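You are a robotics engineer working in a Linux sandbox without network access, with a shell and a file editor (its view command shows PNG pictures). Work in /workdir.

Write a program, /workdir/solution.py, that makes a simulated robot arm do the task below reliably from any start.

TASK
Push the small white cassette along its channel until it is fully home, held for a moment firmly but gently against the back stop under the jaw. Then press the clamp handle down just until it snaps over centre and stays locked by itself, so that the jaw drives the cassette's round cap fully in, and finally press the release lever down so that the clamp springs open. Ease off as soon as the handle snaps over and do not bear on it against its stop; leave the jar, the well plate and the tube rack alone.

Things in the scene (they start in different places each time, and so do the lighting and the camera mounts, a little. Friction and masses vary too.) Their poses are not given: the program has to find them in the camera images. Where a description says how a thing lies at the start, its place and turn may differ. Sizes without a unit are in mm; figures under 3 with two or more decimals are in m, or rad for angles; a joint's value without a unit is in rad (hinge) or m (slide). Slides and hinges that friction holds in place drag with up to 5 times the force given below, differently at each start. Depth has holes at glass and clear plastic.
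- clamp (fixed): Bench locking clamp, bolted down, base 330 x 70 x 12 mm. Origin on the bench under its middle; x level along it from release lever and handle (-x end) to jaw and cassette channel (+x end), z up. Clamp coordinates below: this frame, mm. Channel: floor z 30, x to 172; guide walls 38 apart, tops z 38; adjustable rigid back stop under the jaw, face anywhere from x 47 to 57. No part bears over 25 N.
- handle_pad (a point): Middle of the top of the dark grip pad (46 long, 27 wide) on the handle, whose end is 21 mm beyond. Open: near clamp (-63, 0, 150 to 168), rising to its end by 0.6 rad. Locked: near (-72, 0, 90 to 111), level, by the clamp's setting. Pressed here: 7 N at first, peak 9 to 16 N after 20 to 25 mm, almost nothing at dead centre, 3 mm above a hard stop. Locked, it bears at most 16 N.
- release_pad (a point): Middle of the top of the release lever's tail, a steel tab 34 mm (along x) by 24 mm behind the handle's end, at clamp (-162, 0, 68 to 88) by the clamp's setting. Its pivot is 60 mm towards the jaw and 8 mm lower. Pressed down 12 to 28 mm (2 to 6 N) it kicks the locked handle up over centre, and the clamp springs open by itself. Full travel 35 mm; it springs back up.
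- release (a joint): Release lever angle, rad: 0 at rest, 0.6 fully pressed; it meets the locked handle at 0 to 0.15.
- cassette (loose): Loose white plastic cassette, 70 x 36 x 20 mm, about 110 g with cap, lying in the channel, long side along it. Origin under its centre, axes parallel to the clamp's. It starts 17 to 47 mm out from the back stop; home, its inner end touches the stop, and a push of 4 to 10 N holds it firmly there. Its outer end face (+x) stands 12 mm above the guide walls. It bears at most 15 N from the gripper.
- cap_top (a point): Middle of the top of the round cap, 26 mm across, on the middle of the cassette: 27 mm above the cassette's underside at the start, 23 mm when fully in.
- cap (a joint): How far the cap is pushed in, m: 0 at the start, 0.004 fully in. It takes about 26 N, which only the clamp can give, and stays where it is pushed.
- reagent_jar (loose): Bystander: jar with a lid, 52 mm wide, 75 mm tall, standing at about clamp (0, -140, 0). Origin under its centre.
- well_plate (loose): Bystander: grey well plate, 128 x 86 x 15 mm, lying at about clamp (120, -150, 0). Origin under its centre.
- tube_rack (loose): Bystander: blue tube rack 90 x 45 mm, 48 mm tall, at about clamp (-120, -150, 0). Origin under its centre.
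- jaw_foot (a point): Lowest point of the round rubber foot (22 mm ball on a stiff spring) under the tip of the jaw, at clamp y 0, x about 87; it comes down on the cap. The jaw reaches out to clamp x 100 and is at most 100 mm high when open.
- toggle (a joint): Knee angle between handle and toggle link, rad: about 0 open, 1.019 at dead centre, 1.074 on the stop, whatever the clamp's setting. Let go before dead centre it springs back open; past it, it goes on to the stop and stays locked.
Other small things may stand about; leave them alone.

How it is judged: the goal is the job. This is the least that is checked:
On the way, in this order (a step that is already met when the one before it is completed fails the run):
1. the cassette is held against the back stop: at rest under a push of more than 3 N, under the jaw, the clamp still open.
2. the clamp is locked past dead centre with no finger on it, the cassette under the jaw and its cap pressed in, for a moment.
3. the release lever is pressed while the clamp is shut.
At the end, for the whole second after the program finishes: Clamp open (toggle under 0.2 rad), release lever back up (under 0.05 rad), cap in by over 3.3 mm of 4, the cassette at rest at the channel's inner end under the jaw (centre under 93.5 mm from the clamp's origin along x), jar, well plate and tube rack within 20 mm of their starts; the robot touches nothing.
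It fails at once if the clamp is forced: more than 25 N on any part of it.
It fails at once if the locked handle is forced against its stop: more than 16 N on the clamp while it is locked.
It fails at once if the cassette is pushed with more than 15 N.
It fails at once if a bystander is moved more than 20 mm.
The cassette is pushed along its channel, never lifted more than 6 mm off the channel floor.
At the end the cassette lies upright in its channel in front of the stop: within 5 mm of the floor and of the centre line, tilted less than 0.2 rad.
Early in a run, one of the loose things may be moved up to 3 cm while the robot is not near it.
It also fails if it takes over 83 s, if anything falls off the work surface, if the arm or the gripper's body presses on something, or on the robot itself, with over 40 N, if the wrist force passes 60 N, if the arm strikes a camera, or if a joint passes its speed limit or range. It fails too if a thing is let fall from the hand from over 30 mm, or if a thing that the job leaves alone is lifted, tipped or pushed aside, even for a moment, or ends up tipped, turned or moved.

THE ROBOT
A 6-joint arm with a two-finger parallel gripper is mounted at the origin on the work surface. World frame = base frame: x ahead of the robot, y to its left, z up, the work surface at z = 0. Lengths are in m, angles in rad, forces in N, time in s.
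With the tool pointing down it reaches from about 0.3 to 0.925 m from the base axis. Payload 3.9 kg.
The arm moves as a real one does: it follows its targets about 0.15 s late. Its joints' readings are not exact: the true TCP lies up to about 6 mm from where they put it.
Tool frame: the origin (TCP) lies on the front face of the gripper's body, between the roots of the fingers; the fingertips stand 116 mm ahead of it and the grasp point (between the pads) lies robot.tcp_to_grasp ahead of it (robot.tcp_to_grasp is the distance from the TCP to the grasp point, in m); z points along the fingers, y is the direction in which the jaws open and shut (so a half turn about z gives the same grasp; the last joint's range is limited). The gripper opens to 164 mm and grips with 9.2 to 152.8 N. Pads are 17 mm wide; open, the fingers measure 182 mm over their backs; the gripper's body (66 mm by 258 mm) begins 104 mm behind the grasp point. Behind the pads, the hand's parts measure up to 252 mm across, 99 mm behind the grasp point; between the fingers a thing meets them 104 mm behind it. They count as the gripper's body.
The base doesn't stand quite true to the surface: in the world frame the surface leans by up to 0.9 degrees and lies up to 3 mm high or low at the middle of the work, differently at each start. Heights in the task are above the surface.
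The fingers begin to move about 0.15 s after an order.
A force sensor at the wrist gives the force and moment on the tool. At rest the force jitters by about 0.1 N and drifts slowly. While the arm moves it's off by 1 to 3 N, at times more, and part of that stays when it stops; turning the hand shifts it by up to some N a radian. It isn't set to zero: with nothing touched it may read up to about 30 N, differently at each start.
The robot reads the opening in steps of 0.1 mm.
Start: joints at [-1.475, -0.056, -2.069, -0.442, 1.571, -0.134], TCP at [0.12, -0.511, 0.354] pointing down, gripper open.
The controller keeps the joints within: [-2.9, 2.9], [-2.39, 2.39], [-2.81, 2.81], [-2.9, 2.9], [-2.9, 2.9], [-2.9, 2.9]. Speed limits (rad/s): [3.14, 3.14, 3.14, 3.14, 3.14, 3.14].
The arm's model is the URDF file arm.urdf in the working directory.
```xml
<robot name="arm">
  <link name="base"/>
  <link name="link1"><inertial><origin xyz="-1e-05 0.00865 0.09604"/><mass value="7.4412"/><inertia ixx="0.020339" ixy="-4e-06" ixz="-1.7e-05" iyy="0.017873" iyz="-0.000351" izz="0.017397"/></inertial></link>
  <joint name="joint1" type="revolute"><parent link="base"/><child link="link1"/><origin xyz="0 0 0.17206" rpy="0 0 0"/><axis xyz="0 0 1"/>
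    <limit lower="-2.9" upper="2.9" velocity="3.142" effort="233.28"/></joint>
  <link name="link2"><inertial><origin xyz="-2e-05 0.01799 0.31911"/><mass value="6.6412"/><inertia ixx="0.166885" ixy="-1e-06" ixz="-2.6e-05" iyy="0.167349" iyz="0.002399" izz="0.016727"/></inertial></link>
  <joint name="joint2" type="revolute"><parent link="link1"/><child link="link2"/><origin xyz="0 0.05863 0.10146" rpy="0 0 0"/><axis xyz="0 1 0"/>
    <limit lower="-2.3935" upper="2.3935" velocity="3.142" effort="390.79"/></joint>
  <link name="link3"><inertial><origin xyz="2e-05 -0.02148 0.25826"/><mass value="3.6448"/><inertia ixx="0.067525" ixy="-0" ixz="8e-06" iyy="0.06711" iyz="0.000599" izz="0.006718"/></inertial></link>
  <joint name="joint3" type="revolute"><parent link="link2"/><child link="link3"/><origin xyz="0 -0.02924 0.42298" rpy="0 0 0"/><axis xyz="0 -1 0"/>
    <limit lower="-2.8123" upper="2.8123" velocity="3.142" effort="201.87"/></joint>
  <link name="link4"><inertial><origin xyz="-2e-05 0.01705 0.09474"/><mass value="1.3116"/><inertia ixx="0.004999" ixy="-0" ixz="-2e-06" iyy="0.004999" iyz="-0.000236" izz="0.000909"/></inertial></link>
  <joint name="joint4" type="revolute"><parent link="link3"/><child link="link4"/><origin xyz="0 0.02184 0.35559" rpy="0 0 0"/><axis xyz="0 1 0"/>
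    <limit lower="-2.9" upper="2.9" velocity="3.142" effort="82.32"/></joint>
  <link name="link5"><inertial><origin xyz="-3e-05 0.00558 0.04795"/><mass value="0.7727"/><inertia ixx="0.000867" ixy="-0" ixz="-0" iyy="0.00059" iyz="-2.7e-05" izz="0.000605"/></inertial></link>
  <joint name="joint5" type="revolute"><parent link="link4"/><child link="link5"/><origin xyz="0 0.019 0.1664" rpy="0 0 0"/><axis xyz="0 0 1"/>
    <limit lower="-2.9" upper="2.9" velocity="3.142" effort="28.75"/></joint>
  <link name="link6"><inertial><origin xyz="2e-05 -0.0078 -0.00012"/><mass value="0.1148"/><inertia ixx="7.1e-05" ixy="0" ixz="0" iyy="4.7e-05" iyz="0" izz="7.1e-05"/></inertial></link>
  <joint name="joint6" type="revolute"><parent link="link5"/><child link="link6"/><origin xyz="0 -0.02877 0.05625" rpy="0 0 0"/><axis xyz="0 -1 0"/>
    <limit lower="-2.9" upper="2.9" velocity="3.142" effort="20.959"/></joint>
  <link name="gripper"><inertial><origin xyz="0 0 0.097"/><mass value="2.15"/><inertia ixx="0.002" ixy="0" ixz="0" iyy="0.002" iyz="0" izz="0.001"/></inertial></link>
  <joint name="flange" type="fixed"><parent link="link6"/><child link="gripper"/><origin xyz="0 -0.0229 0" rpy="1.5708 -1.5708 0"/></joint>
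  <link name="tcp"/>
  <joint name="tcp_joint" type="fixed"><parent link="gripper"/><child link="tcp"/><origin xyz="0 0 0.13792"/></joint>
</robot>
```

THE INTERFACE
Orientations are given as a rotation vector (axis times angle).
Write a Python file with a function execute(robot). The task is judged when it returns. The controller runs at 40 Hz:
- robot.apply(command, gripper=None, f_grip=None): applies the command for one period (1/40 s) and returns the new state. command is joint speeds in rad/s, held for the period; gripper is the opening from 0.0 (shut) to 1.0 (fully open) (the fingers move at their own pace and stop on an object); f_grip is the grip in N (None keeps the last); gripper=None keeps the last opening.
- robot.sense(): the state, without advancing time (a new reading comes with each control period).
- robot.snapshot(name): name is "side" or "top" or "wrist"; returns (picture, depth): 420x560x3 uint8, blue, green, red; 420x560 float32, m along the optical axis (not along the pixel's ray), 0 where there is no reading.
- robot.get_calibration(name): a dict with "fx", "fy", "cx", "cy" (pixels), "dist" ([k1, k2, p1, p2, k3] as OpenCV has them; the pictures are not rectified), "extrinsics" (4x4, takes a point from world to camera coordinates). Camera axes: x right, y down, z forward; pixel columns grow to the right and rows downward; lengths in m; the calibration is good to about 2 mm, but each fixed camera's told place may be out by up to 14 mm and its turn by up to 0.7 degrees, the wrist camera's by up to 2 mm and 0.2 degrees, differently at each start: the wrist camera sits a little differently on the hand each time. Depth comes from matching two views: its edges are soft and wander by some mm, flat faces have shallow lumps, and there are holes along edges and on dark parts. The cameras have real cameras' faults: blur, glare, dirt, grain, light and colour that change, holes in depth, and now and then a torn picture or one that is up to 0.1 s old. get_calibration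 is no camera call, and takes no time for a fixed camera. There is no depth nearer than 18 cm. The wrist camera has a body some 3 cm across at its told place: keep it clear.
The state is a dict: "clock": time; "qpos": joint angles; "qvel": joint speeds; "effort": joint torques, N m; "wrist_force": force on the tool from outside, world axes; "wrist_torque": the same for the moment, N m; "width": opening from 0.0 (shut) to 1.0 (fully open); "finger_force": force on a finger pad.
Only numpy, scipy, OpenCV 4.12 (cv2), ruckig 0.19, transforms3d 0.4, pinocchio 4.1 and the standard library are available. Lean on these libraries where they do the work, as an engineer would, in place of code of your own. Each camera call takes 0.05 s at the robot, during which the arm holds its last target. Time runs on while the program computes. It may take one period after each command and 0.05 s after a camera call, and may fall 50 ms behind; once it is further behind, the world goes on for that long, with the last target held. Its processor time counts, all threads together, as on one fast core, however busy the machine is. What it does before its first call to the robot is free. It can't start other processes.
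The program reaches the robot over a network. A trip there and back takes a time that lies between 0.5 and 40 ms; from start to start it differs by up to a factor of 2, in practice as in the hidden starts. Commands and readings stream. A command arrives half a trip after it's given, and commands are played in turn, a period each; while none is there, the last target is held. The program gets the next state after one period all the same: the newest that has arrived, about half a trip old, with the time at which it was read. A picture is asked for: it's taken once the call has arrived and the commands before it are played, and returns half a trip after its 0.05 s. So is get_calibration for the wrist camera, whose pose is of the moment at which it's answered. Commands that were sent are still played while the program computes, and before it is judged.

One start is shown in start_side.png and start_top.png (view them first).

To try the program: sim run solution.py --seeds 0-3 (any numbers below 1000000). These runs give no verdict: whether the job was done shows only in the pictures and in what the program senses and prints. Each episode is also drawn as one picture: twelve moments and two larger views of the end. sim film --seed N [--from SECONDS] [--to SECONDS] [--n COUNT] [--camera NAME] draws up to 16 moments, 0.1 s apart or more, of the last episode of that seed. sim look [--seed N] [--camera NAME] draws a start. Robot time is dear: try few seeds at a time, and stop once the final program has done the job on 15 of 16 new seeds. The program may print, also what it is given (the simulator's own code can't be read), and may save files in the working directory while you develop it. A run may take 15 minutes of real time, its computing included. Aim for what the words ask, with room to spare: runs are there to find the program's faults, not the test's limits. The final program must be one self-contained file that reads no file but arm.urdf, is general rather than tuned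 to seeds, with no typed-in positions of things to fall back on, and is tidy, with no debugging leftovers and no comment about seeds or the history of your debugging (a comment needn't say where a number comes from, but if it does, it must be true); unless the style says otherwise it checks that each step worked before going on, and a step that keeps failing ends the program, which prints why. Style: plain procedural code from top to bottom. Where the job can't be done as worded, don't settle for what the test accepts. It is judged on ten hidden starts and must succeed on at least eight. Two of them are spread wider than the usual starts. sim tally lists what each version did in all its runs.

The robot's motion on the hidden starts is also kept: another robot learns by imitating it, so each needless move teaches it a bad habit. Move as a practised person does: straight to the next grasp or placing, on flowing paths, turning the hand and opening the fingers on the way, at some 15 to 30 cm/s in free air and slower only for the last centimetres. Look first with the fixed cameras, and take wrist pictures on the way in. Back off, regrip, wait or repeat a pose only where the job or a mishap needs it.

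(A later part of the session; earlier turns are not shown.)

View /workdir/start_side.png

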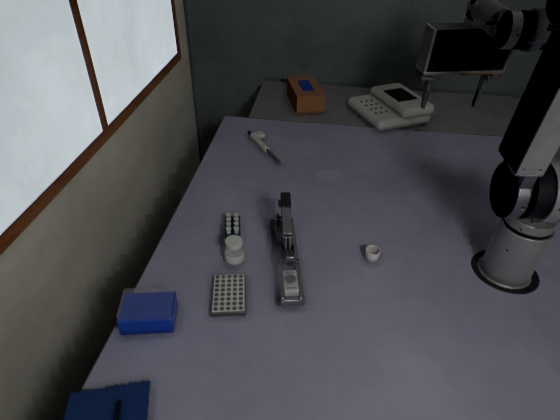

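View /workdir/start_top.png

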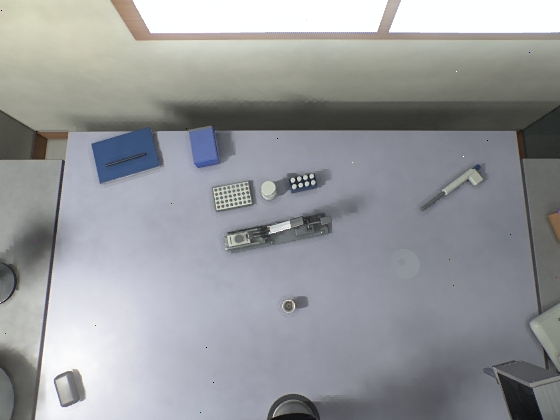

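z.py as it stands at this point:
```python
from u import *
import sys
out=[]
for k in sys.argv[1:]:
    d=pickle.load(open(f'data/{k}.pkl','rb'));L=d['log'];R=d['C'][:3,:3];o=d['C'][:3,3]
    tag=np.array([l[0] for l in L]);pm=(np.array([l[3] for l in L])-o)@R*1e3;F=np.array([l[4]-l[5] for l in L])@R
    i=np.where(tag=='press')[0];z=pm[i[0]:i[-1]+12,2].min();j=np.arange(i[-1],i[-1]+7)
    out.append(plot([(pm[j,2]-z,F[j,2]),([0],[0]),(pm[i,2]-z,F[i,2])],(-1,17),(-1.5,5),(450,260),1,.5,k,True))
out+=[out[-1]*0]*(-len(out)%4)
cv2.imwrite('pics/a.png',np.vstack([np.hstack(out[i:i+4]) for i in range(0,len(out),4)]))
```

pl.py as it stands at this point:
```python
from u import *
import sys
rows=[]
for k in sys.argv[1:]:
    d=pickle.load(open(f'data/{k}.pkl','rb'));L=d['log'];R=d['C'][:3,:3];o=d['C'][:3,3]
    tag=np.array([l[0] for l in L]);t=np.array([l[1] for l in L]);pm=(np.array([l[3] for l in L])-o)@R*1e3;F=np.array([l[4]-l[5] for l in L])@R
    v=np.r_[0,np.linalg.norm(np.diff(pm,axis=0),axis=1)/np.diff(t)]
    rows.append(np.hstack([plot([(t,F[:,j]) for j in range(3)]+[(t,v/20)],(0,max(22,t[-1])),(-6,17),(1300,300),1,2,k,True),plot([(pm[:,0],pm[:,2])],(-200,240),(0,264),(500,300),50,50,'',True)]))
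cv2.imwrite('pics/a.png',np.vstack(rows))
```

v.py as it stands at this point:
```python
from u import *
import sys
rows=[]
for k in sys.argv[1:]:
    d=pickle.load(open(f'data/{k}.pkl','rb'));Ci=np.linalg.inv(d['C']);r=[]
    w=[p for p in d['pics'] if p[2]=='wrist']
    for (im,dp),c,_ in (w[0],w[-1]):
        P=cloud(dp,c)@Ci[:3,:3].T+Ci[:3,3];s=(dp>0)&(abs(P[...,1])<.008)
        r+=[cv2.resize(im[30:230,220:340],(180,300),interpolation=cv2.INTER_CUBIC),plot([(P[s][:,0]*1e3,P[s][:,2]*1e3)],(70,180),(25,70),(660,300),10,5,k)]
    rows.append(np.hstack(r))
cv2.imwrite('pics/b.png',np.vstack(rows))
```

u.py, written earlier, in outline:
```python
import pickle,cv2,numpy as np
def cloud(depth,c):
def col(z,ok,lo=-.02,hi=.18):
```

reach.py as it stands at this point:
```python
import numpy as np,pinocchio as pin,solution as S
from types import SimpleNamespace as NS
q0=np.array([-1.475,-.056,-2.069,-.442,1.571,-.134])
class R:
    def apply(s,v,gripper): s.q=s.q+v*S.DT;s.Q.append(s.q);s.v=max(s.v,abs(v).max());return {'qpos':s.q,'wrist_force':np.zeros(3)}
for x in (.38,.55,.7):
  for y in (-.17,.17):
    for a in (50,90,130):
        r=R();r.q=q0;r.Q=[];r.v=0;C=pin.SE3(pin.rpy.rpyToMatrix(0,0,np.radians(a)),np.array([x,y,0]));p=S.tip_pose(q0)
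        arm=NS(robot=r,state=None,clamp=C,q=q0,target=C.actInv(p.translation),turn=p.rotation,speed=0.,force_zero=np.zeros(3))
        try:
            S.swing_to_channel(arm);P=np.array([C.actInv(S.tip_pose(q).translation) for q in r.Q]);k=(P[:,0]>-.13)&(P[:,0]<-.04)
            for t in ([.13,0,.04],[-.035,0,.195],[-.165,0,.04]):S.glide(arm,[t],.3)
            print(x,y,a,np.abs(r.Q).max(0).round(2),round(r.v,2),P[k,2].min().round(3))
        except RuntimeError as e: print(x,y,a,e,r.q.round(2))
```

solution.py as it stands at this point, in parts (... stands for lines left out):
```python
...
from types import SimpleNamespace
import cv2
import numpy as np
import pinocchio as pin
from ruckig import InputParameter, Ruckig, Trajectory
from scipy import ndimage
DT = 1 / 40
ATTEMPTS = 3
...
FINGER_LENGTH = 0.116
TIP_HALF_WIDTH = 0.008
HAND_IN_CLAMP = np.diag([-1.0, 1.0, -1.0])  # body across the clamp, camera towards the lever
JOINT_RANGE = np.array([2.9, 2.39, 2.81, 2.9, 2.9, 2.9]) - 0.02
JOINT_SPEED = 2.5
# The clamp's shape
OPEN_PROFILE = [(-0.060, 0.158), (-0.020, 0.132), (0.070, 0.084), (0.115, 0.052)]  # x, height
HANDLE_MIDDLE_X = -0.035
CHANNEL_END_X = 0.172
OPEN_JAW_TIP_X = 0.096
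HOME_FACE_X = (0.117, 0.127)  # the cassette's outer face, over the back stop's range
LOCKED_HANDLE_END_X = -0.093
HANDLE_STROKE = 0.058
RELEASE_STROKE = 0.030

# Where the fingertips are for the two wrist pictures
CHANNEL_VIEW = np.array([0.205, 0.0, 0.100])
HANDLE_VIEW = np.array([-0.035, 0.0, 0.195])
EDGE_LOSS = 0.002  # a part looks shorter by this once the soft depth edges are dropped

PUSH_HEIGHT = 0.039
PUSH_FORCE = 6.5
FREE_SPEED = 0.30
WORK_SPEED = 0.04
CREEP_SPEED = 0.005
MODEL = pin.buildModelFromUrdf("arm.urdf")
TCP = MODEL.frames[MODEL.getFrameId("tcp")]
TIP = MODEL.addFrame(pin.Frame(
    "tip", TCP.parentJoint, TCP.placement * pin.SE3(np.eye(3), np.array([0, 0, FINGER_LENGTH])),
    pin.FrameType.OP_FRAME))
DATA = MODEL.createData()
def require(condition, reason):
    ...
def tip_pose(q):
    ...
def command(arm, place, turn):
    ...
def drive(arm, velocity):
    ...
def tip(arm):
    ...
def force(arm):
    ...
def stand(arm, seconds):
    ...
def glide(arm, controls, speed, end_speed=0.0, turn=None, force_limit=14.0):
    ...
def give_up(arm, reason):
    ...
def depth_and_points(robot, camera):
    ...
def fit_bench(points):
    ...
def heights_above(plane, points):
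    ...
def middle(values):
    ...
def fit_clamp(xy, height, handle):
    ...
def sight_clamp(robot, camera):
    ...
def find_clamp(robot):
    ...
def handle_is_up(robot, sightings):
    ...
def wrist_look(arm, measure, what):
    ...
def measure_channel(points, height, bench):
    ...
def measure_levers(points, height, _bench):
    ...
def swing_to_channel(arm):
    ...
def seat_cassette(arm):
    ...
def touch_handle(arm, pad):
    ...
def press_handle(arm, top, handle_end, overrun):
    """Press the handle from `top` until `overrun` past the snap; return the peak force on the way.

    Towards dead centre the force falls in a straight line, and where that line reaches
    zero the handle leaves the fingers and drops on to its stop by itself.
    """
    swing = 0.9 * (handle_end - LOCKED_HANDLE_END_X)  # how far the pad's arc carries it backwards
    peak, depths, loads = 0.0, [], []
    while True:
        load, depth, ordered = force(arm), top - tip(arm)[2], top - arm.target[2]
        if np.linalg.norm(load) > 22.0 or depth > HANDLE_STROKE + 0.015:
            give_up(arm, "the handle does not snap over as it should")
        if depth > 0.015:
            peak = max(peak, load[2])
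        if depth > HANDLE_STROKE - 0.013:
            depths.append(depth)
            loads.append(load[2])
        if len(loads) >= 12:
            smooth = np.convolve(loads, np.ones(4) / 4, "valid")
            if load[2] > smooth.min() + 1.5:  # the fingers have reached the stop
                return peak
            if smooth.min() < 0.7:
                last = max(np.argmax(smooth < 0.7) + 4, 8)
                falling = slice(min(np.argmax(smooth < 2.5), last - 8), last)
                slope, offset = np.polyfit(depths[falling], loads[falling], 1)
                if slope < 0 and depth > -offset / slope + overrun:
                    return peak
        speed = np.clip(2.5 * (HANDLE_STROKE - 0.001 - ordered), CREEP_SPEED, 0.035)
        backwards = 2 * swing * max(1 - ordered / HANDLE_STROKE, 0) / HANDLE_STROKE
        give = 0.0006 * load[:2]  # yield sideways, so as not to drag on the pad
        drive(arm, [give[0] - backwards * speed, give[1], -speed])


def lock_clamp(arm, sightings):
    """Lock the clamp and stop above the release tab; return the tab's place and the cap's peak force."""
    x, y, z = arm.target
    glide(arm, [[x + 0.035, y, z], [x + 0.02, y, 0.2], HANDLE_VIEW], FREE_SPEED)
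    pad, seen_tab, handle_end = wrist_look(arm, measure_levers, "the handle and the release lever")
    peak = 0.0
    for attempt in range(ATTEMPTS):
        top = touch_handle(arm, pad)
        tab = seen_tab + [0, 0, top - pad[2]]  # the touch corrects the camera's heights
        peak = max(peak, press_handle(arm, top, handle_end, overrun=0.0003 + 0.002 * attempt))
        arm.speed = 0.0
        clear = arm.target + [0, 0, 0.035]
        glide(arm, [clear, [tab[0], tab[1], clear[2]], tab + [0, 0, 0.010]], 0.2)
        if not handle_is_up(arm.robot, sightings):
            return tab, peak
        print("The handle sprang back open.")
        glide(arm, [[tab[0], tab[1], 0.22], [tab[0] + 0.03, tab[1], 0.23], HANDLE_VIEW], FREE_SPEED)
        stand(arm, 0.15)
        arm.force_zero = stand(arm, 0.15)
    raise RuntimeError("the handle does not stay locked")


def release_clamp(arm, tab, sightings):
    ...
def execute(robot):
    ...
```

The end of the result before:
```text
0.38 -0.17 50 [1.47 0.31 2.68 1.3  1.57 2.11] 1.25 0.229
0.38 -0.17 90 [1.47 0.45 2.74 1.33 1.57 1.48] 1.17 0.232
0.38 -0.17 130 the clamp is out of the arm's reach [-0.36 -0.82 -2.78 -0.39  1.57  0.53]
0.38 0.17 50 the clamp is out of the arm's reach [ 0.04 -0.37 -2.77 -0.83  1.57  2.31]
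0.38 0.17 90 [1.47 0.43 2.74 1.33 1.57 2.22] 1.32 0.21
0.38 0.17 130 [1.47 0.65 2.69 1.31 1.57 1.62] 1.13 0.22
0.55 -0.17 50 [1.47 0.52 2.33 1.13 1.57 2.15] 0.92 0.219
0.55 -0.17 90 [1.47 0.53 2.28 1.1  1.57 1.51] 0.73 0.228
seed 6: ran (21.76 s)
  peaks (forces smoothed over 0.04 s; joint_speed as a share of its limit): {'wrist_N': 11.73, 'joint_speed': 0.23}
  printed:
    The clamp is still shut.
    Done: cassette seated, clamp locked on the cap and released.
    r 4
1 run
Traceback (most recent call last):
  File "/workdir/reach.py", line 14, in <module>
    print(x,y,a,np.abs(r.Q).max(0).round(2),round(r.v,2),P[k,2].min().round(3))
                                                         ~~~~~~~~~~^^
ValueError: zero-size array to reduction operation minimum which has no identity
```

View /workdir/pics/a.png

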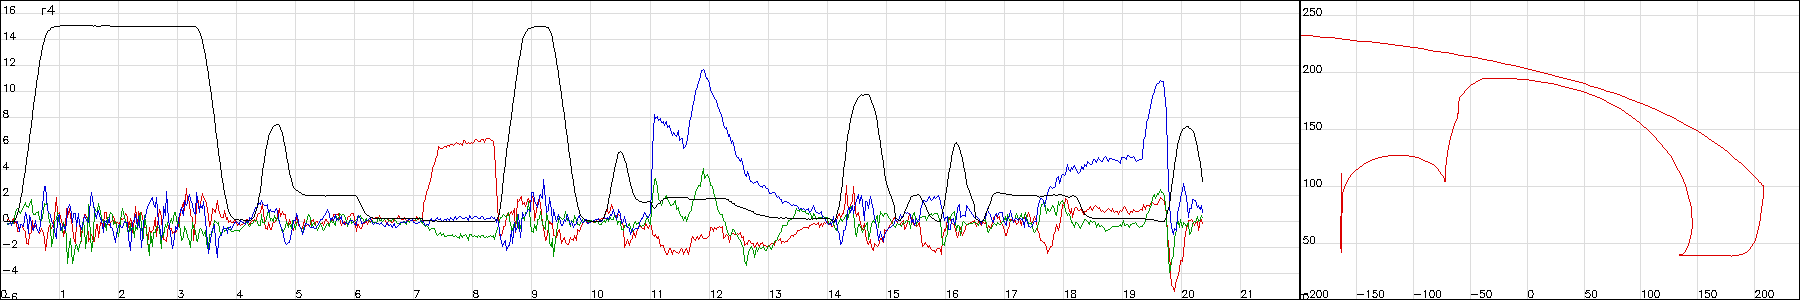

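```bash
cd /workdir; sed -i 's/P\[k,2\].min().round(3)/P[k,2].min(initial=1).round(3)/' reach.py; python3 reach.py | tail -10
(sed 's/overrun=0.0003 + 0.002 \* attempt/overrun=-1 if attempt == 0 else 0.0023/; s/^        if depth > 0.015:/        if overrun < 0 and depth > 0.053: return peak\n&/' solution.py; echo CHECK=0; cat tail.py) > dev2.py; sim run dev2.py --seeds 8 | grep -v drawn; python3 z.py r4; mv pics/a.png pics/b.png; python3 pl.py r5; python3 st.py r4 r5
```

View /workdir/pics/a.png

View /workdir/pics/b.png

```text
0.55 -0.17 130 [1.47 0.65 2.56 1.22 1.57 0.67] 0.91 1.0
0.55 0.17 50 [1.47 0.62 2.57 1.25 1.57 2.62] 1.02 0.208
0.55 0.17 90 [1.47 0.51 2.28 1.11 1.57 2.06] 0.8 0.205
0.55 0.17 130 [1.47 0.55 2.32 1.12 1.57 1.4 ] 0.76 0.223
0.7 -0.17 50 [1.47 0.77 2.07 0.93 1.57 2.17] 0.86 0.211
0.7 -0.17 90 [1.47 0.75 2.07 0.87 1.57 1.52] 0.66 0.224
0.7 -0.17 130 [1.47 0.9  2.18 1.   1.57 0.73] 0.8 1.0
0.7 0.17 50 [1.47 0.92 2.15 1.04 1.57 2.56] 0.82 0.201
0.7 0.17 90 [1.47 0.72 2.11 0.87 1.57 1.97] 0.66 0.202
0.7 0.17 130 [1.47 0.8  2.2  0.92 1.57 1.29] 0.65 0.228
seed 8: ran (24.68 s)
  peaks (forces smoothed over 0.04 s; joint_speed as a share of its limit): {'wrist_N': 11.18, 'joint_speed': 0.3}
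  printed:
    The handle sprang back open.
    Done: cassette seated, clamp locked on the cap and released.
    r 5
1 run
r4 sh[-2.9  0.   1.5] face156 | x134.2 hold6.1 max6.4 | pad[-61.   -1.6 166.8] touch-3.0 stroke59.8 low-tab27.2 pk11.6/12.4 endF0.49 aft0.4 | tab[-163.3    0.9   79.8] rel11.3 up[0, 0, 1] T20.4
r5 sh[10.3 -1.2 -4. ] face153 | x134.4 hold6.3 max6.5 | pad[-62.1   0.8 163.1] touch-0.6 stroke62.6 low-tab25.1 pk11.1/11.7 endF0.11 aft2.6 | tab[-161.     2.    75.4] rel5.9 up[1, 0, 1] T23.3
```

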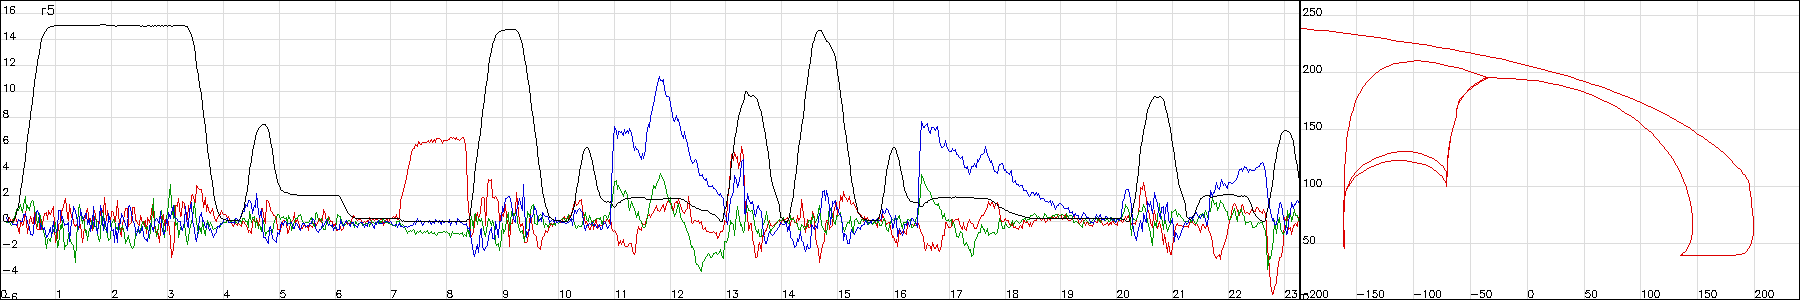

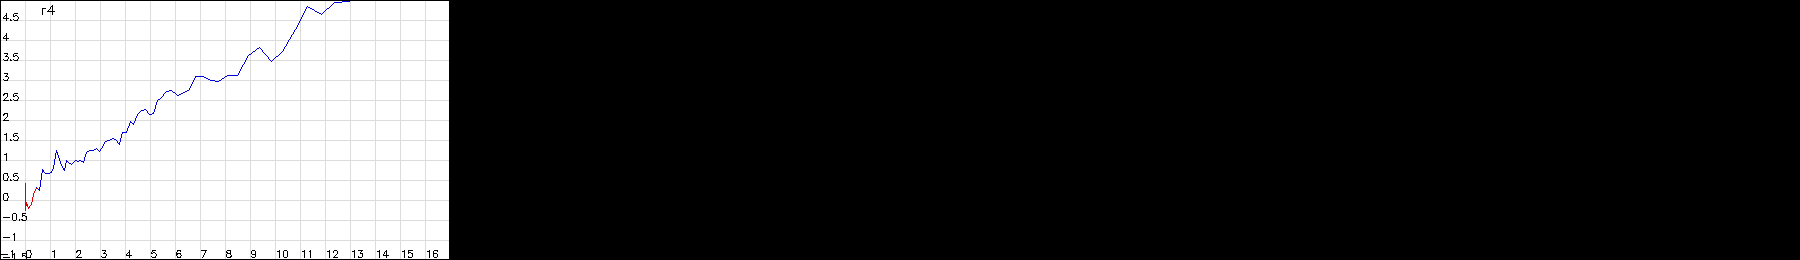

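```bash
cd /workdir; python3 - <<'E'
s=open('solution.py').read()
a=s.index("    peak, depths, loads = 0.0");b=s.index("        speed = np.clip(2.5")
s=s[:a]+'''    peak, least, snap, samples = 0.0, np.inf, None, []
    while True:
        load, depth, ordered = force(arm), top - tip(arm)[2], top - arm.target[2]
        if np.linalg.norm(load) > 22.0 or depth > HANDLE_STROKE + 0.015:
            give_up(arm, "the handle does not snap over as it should")
        if depth > 0.015:
            peak = max(peak, load[2])
        samples.append((depth, load[2]))
        if depth > HANDLE_STROKE - 0.008:
            mean_depth, mean_load = np.mean(samples[-8:], axis=0)
            least = min(least, mean_load)
            if snap is None and mean_load < 0.8:
                snap = mean_depth + mean_load / HANDLE_FORCE_SLOPE
            on_the_stop = load[2] > least + 1.5
            if on_the_stop or (snap is not None and depth > snap + overrun):
                return peak
'''+s[b:]
s=s.replace("HANDLE_STROKE = 0.058\n","HANDLE_STROKE = 0.058\nHANDLE_FORCE_SLOPE = 370.0  # N/m, the fall of the handle's force just before dead centre\n")
s=s.replace("overrun=0.0003 + 0.002 * attempt","overrun=0.0008 + 0.0015 * attempt")
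open('solution.py','w').write(s)
E
(cat solution.py; echo CHECK=1; cat tail.py) > dev.py; sim run dev.py --seeds 100-107 | grep -v drawn; K=$(seq -f r%g 6 13); python3 st.py $K; python3 z.py $K
```

View /workdir/pics/a.png

```text
seed 100: ran (21.21 s)
  peaks (forces smoothed over 0.04 s; joint_speed as a share of its limit): {'wrist_N': 11.55, 'joint_speed': 0.25}
  printed:
    Done: cassette seated, clamp locked on the cap and released.
    r 7
seed 101: ran (22.46 s)
  peaks (forces smoothed over 0.04 s; joint_speed as a share of its limit): {'wrist_N': 10.47, 'joint_speed': 0.23}
  printed:
    Done: cassette seated, clamp locked on the cap and released.
    r 9
seed 102: ran (21.81 s)
  peaks (forces smoothed over 0.04 s; joint_speed as a share of its limit): {'wrist_N': 11.31, 'joint_speed': 0.25}
  printed:
    Done: cassette seated, clamp locked on the cap and released.
    r 8
seed 103: ran (20.96 s)
  peaks (forces smoothed over 0.04 s; joint_speed as a share of its limit): {'wrist_N': 10.49, 'joint_speed': 0.4}
  printed:
    Done: cassette seated, clamp locked on the cap and released.
    r 6
seed 104: ran (22.68 s)
  peaks (forces smoothed over 0.04 s; joint_speed as a share of its limit): {'wrist_N': 11.38, 'joint_speed': 0.25}
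  printed:
    Done: cassette seated, clamp locked on the cap and released.
    r 11
seed 105: ran (22.28 s)
  peaks (forces smoothed over 0.04 s; joint_speed as a share of its limit): {'wrist_N': 10.9, 'joint_speed': 0.28}
  printed:
    Done: cassette seated, clamp locked on the cap and released.
    r 12
seed 106: ran (20.36 s)
  peaks (forces smoothed over 0.04 s; joint_speed as a share of its limit): {'wrist_N': 10.5, 'joint_speed': 0.32}
  printed:
    Done: cassette seated, clamp locked on the cap and released.
    r 10
seed 107: ran (22.08 s)
  peaks (forces smoothed over 0.04 s; joint_speed as a share of its limit): {'wrist_N': 10.5, 'joint_speed': 0.22}
  printed:
    Done: cassette seated, clamp locked on the cap and released.
    r 13
8 run
r6 sh[ 4.6  6.6 -6.3] face149 | x132.3 hold6.5 max6.9 | pad[-67.   -1.4 155.8] touch-1.6 stroke59.2 low-tab27.2 pk10.5/10.8 endF-0.08 aft-0.0 | tab[-161.5   -0.4   69.5] rel5.8 up[0, 1] T16.9 | face125.8 cap3.4
r7 sh[16.1  4.9 -4. ] face159 | x134.3 hold6.2 max6.6 | pad[-58.1  -1.4 167.4] touch-1.7 stroke60.8 low-tab25.7 pk10.9/11.5 endF0.06 aft0.4 | tab[-161.3    1.2   80.9] rel5.3 up[0, 1] T17.2 | face128.5 cap3.6
r8 sh[ 3.4  8.4 -6.8] face160 | x132.8 hold6.2 max6.6 | pad[-61.9   0.2 162.4] touch+1.7 stroke61.4 low-tab26.4 pk11.3/11.7 endF-0.08 aft0.2 | tab[-162.6    0.9   74.6] rel4.8 up[0, 1] T17.8 | face124.6 cap2.8
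r9 sh[ 3.8  0.7 -8.1] face162 | x127.7 hold6.2 max6.6 | pad[-54.   2. 174.] touch-2.2 stroke58.9 low-tab27.0 pk10.4/10.8 endF0.08 aft0.3 | tab[-161.8    2.9   88.1] rel5.5 up[0, 1] T18.4 | face122.0 cap2.4
r10 sh[12.2  5.1 -4.4] face149 | x135.3 hold6.4 max8.1 | pad[-66.3  -2.2 154.5] touch-1.6 stroke60.4 low-tab26.9 pk10.4/10.6 endF0.31 aft0.6 | tab[-161.7   -3.5   67.2] rel5.0 up[0, 1] T16.3 | face126.6 cap3.3
r11 sh[ -1.6 -12.3  -2.5] face158 | x128.5 hold6.2 max6.6 | pad[-56.8  -0.7 168.1] touch-2.2 stroke60.2 low-tab26.5 pk11.3/11.9 endF0.10 aft0.6 | tab[-161.1    1.9   81.5] rel5.1 up[0, 1] T18.7 | face122.3 cap2.8
r12 sh[ 1.   9.8 -0.3] face162 | x129.5 hold6.4 max6.7 | pad[-65.4  -1.4 159.1] touch-0.9 stroke61.4 low-tab25.9 pk10.4/11.0 endF0.25 aft0.4 | tab[-162.8   -0.5   71.8] rel4.8 up[0, 1] T18.2 | face121.8 cap2.2
r13 sh[ 6.1  3.4 -5.3] face152 | x130.9 hold6.1 max6.4 | pad[-65.7   1.  155.8] touch-0.1 stroke59.8 low-tab25.3 pk10.4/10.8 endF-0.22 aft0.0 | tab[-161.     4.3   70.8] rel5.0 up[0, 1] T18.0 | face123.6 cap3.3
```

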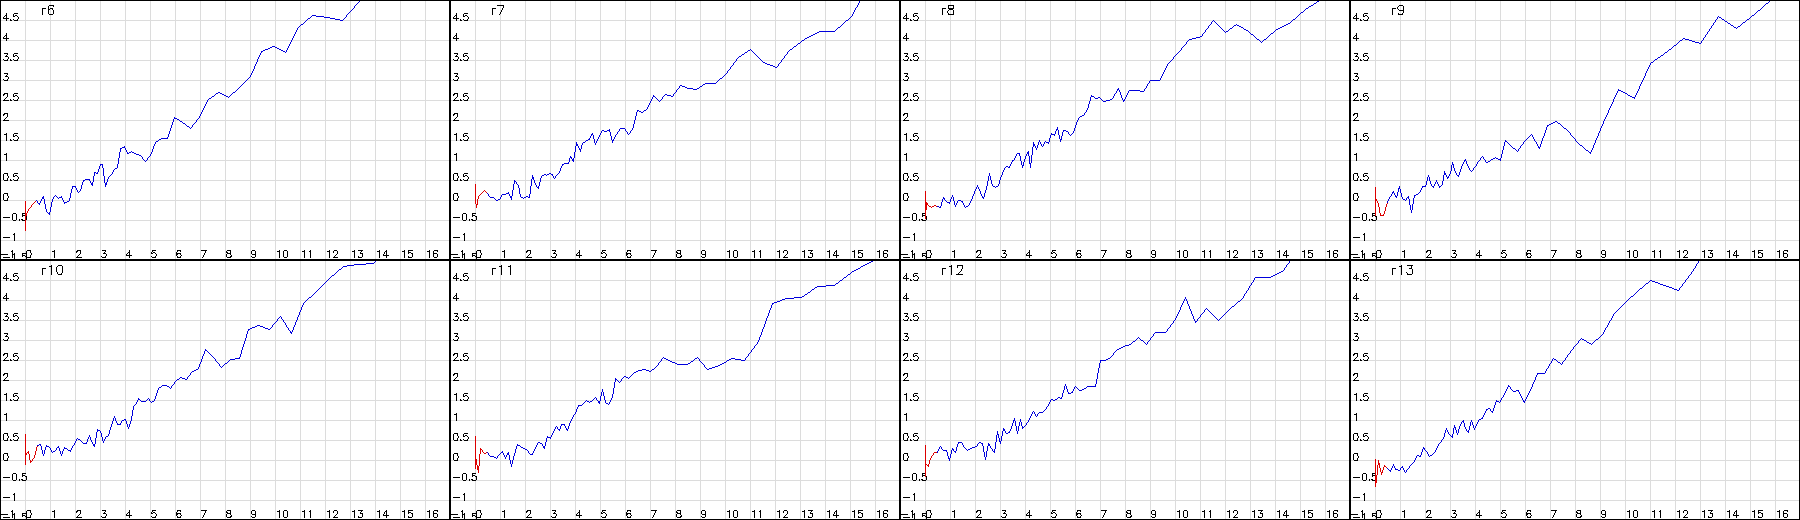

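```bash
cd /workdir; python3 pl.py r10 r7 r9; python3 v.py r7 r10 r6
```

View /workdir/pics/a.png

View /workdir/pics/b.png

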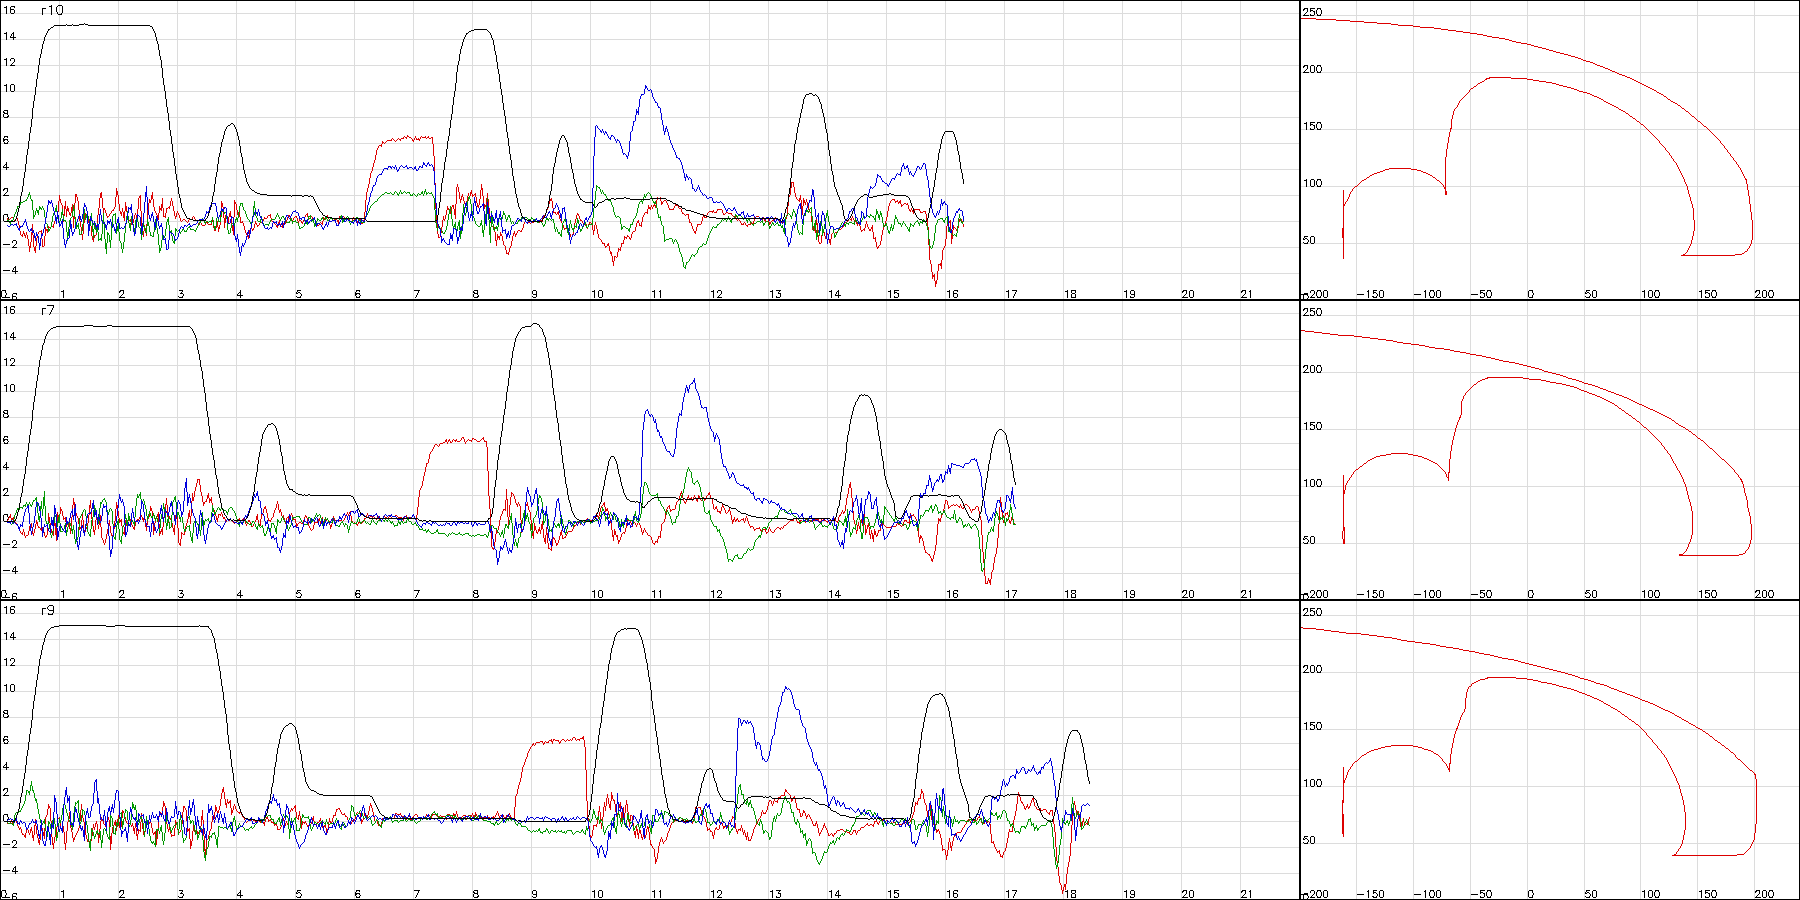

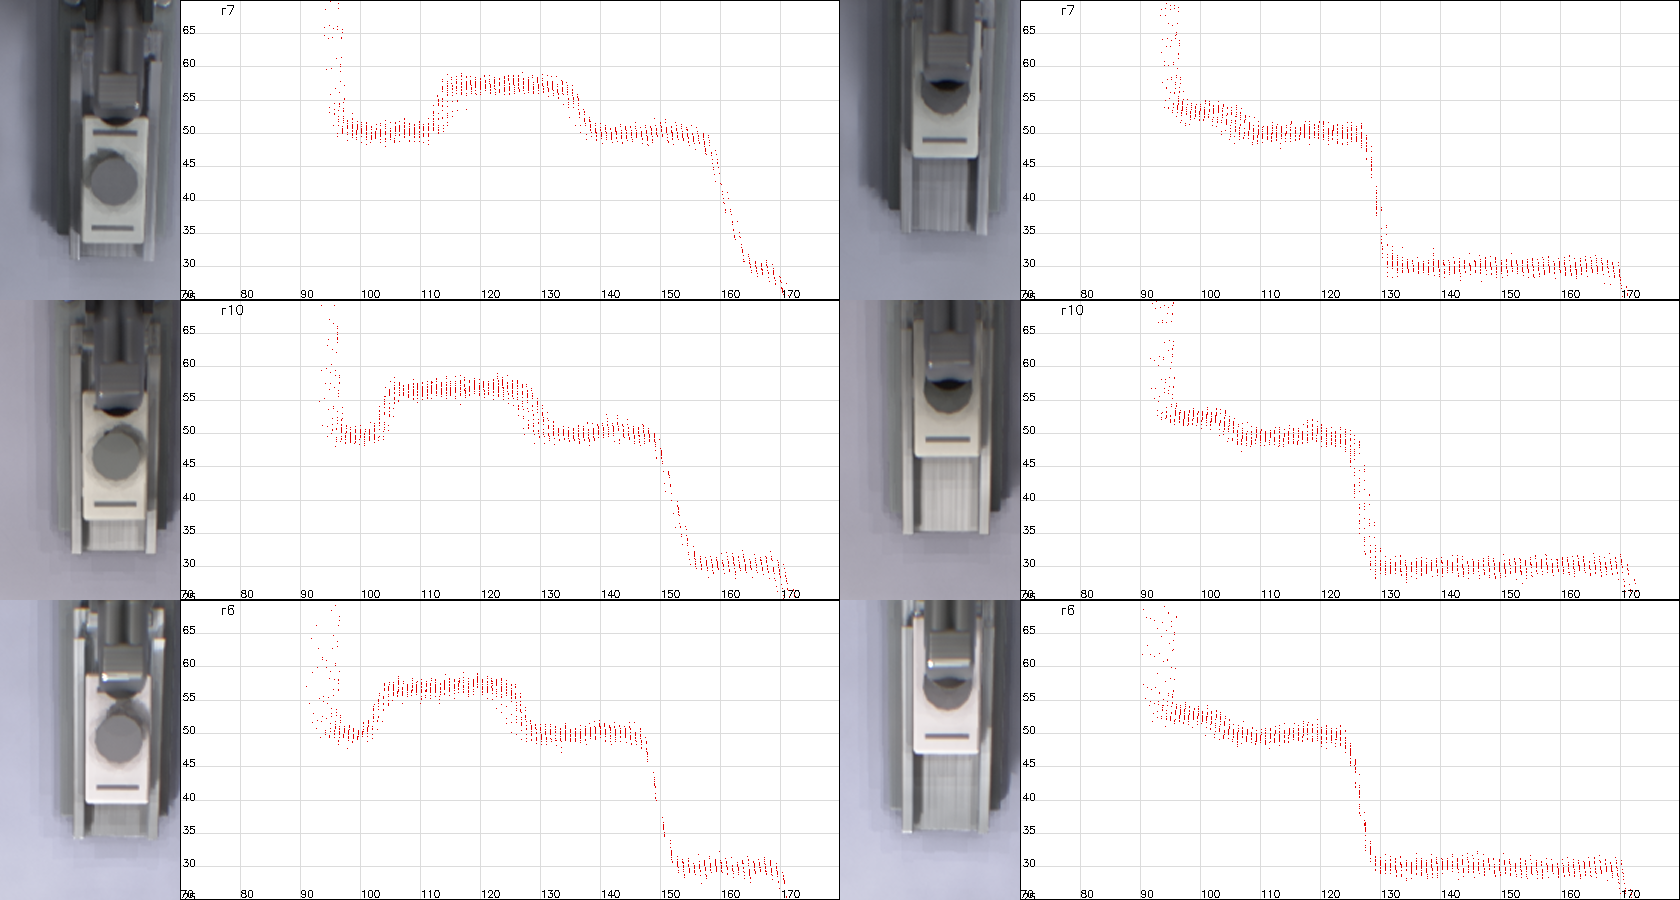

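```bash
cd /workdir; (cat solution.py; echo CHECK=1; cat tail.py; cat <<'E'
_seat=seat_cassette
def seat_cassette(arm):
    _seat(arm);x,y,z=arm.target
    glide(arm,[[x+.035,y,z],CHANNEL_VIEW],.2);stand(arm,.4);arm.robot.snapshot('wrist');arm.robot.get_calibration('wrist')
E
) > dev2.py; sim run dev2.py --seeds 100,106 | grep -v drawn; cat > v2.py <<'E'
from u import *
import sys
out=[]
for k in sys.argv[1:]:
    d=pickle.load(open(f'data/{k}.pkl','rb'));C=d['C'];w=[p for p in d['pics'] if p[2]=='wrist'];ser=[];ims=[]
    for (im,dp),c,_ in (w[1],w[-1]):
        K=np.array([[c['fx'],0,c['cx']],[0,c['fy'],c['cy']],[0,0,1]]);E=c['extrinsics']@C
        X,Y=np.meshgrid(np.arange(90,180,.1),np.arange(-30,30,.1));P=np.stack([X,Y,X*0+50],-1).reshape(-1,3)/1e3
        uv=cv2.projectPoints(P@E[:3,:3].T+E[:3,3],np.zeros(3),np.zeros(3),K,c['dist'])[0].reshape(*X.shape,2).astype(np.float32)
        o=cv2.remap(im,uv[...,0],uv[...,1],cv2.INTER_CUBIC);ims.append(o[150:450]);ser.append((X[0],o[230:370].mean((0,2))))
    out.append(np.vstack(ims+[plot(ser,(90,180),(0,255),(900,300),5,50,k,True)]))
cv2.imwrite('pics/a.png',np.hstack(out))
E
python3 v2.py r14 r15
```

View /workdir/pics/a.png

```text
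seed 100: ran (22.76 s)
  peaks (forces smoothed over 0.04 s; joint_speed as a share of its limit): {'wrist_N': 11.48, 'joint_speed': 0.25}
  printed:
    Done: cassette seated, clamp locked on the cap and released.
    r 15
seed 106: ran (21.76 s)
  peaks (forces smoothed over 0.04 s; joint_speed as a share of its limit): {'wrist_N': 10.44, 'joint_speed': 0.27}
  printed:
    Done: cassette seated, clamp locked on the cap and released.
    r 14
2 run
```

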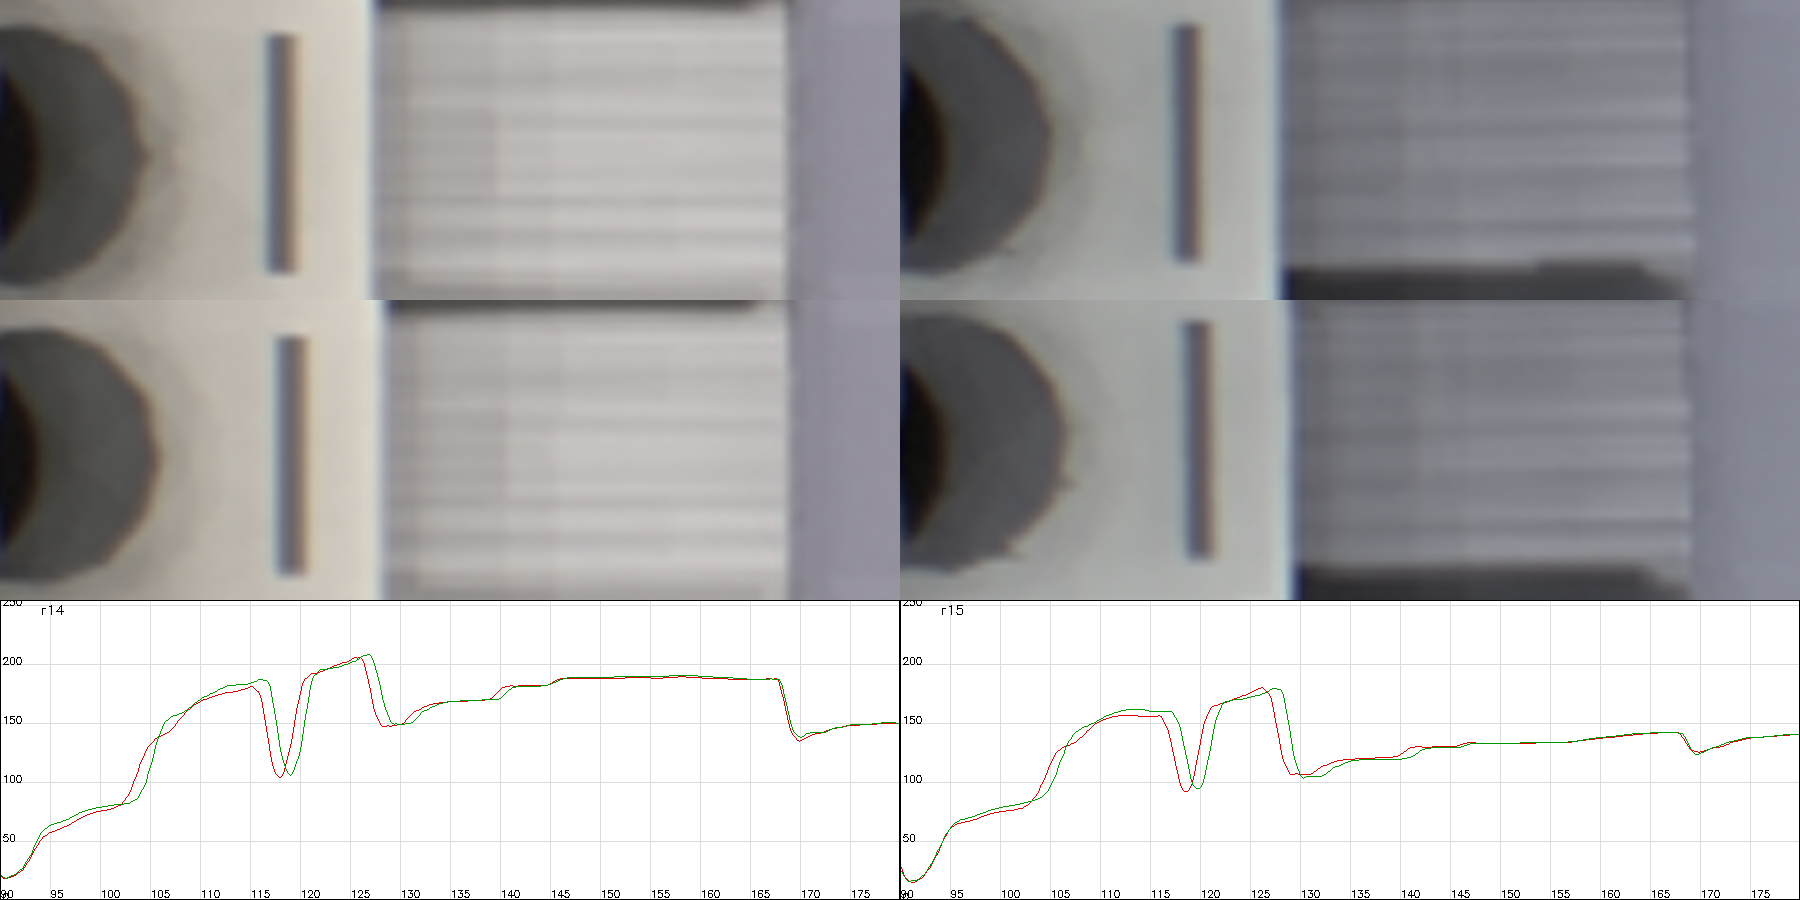

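```bash
cd /workdir; cat >> dev2.py <<'E'
_rel=release_clamp
def release_clamp(arm,tab,s):
    p=arm.target.copy()
    glide(arm,[[p[0],0,.25],[.15,0,.25],CHANNEL_VIEW],.3);stand(arm,.4);arm.robot.snapshot('wrist');arm.robot.get_calibration('wrist')
    glide(arm,[[.15,0,.25],[p[0],0,.25],p],.3);_rel(arm,tab,s)
E
sim run dev2.py --seeds 100-103 | grep -E "seed.*ran| r [0-9]|Stop"; cat > v3.py <<'E'
from u import *
import sys
for k in sys.argv[1:]:
    d=pickle.load(open(f'data/{k}.pkl','rb'));C=d['C'];w=[p for p in d['pics'] if p[2]=='wrist'];r=[]
    for (im,dp),c,_ in [w[1]]+w[3:]:
        K=np.array([[c['fx'],0,c['cx']],[0,c['fy'],c['cy']],[0,0,1]]);E=c['extrinsics']@C
        X,Y=np.meshgrid(np.arange(90,180,.05),np.arange(-7,7,.5));P=np.stack([X,Y,X*0+50],-1).reshape(-1,3)/1e3
        uv=cv2.projectPoints(P@E[:3,:3].T+E[:3,3],np.zeros(3),np.zeros(3),K,c['dist'])[0].reshape(*X.shape,2).astype(np.float32)
        o=cv2.remap(im.astype(np.float32),uv[...,0],uv[...,1],cv2.INTER_CUBIC).mean((0,2));o=cv2.GaussianBlur(o[None],(0,0),8)[0];x=X[0]
        s=(x>107)&(x<122);g=abs(np.gradient(o));e=(x>164)&(x<174)
        r.append((round(x[s][np.argmin(o[s])],2),round(x[e][np.argmax(g[e])],2)))
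    print(k,np.array(r).tolist())
E
python3 v3.py r14 r15 r16 r17 r18 r19
```

```text
seed 100: ran (27.57 s, 0.07 s of it while the program computed)
    r 16
seed 101: ran (28.76 s)
    r 19
seed 102: ran (28.04 s)
    r 18
seed 103: ran (27.26 s, 0.05 s of it while the program computed)
    r 17
r14 [[118.0, 168.6], [119.1, 168.75]]
r15 [[118.65, 168.6], [119.8, 168.9]]
r16 [[118.65, 168.6], [119.25, 168.8], [119.8, 168.9]]
r17 [[116.2, 168.5], [117.05, 168.6], [117.4, 168.2]]
r18 [[114.9, 168.95], [115.35, 169.15], [115.9, 169.2]]
r19 [[111.65, 169.7], [112.35, 169.75], [112.7, 169.25]]
```

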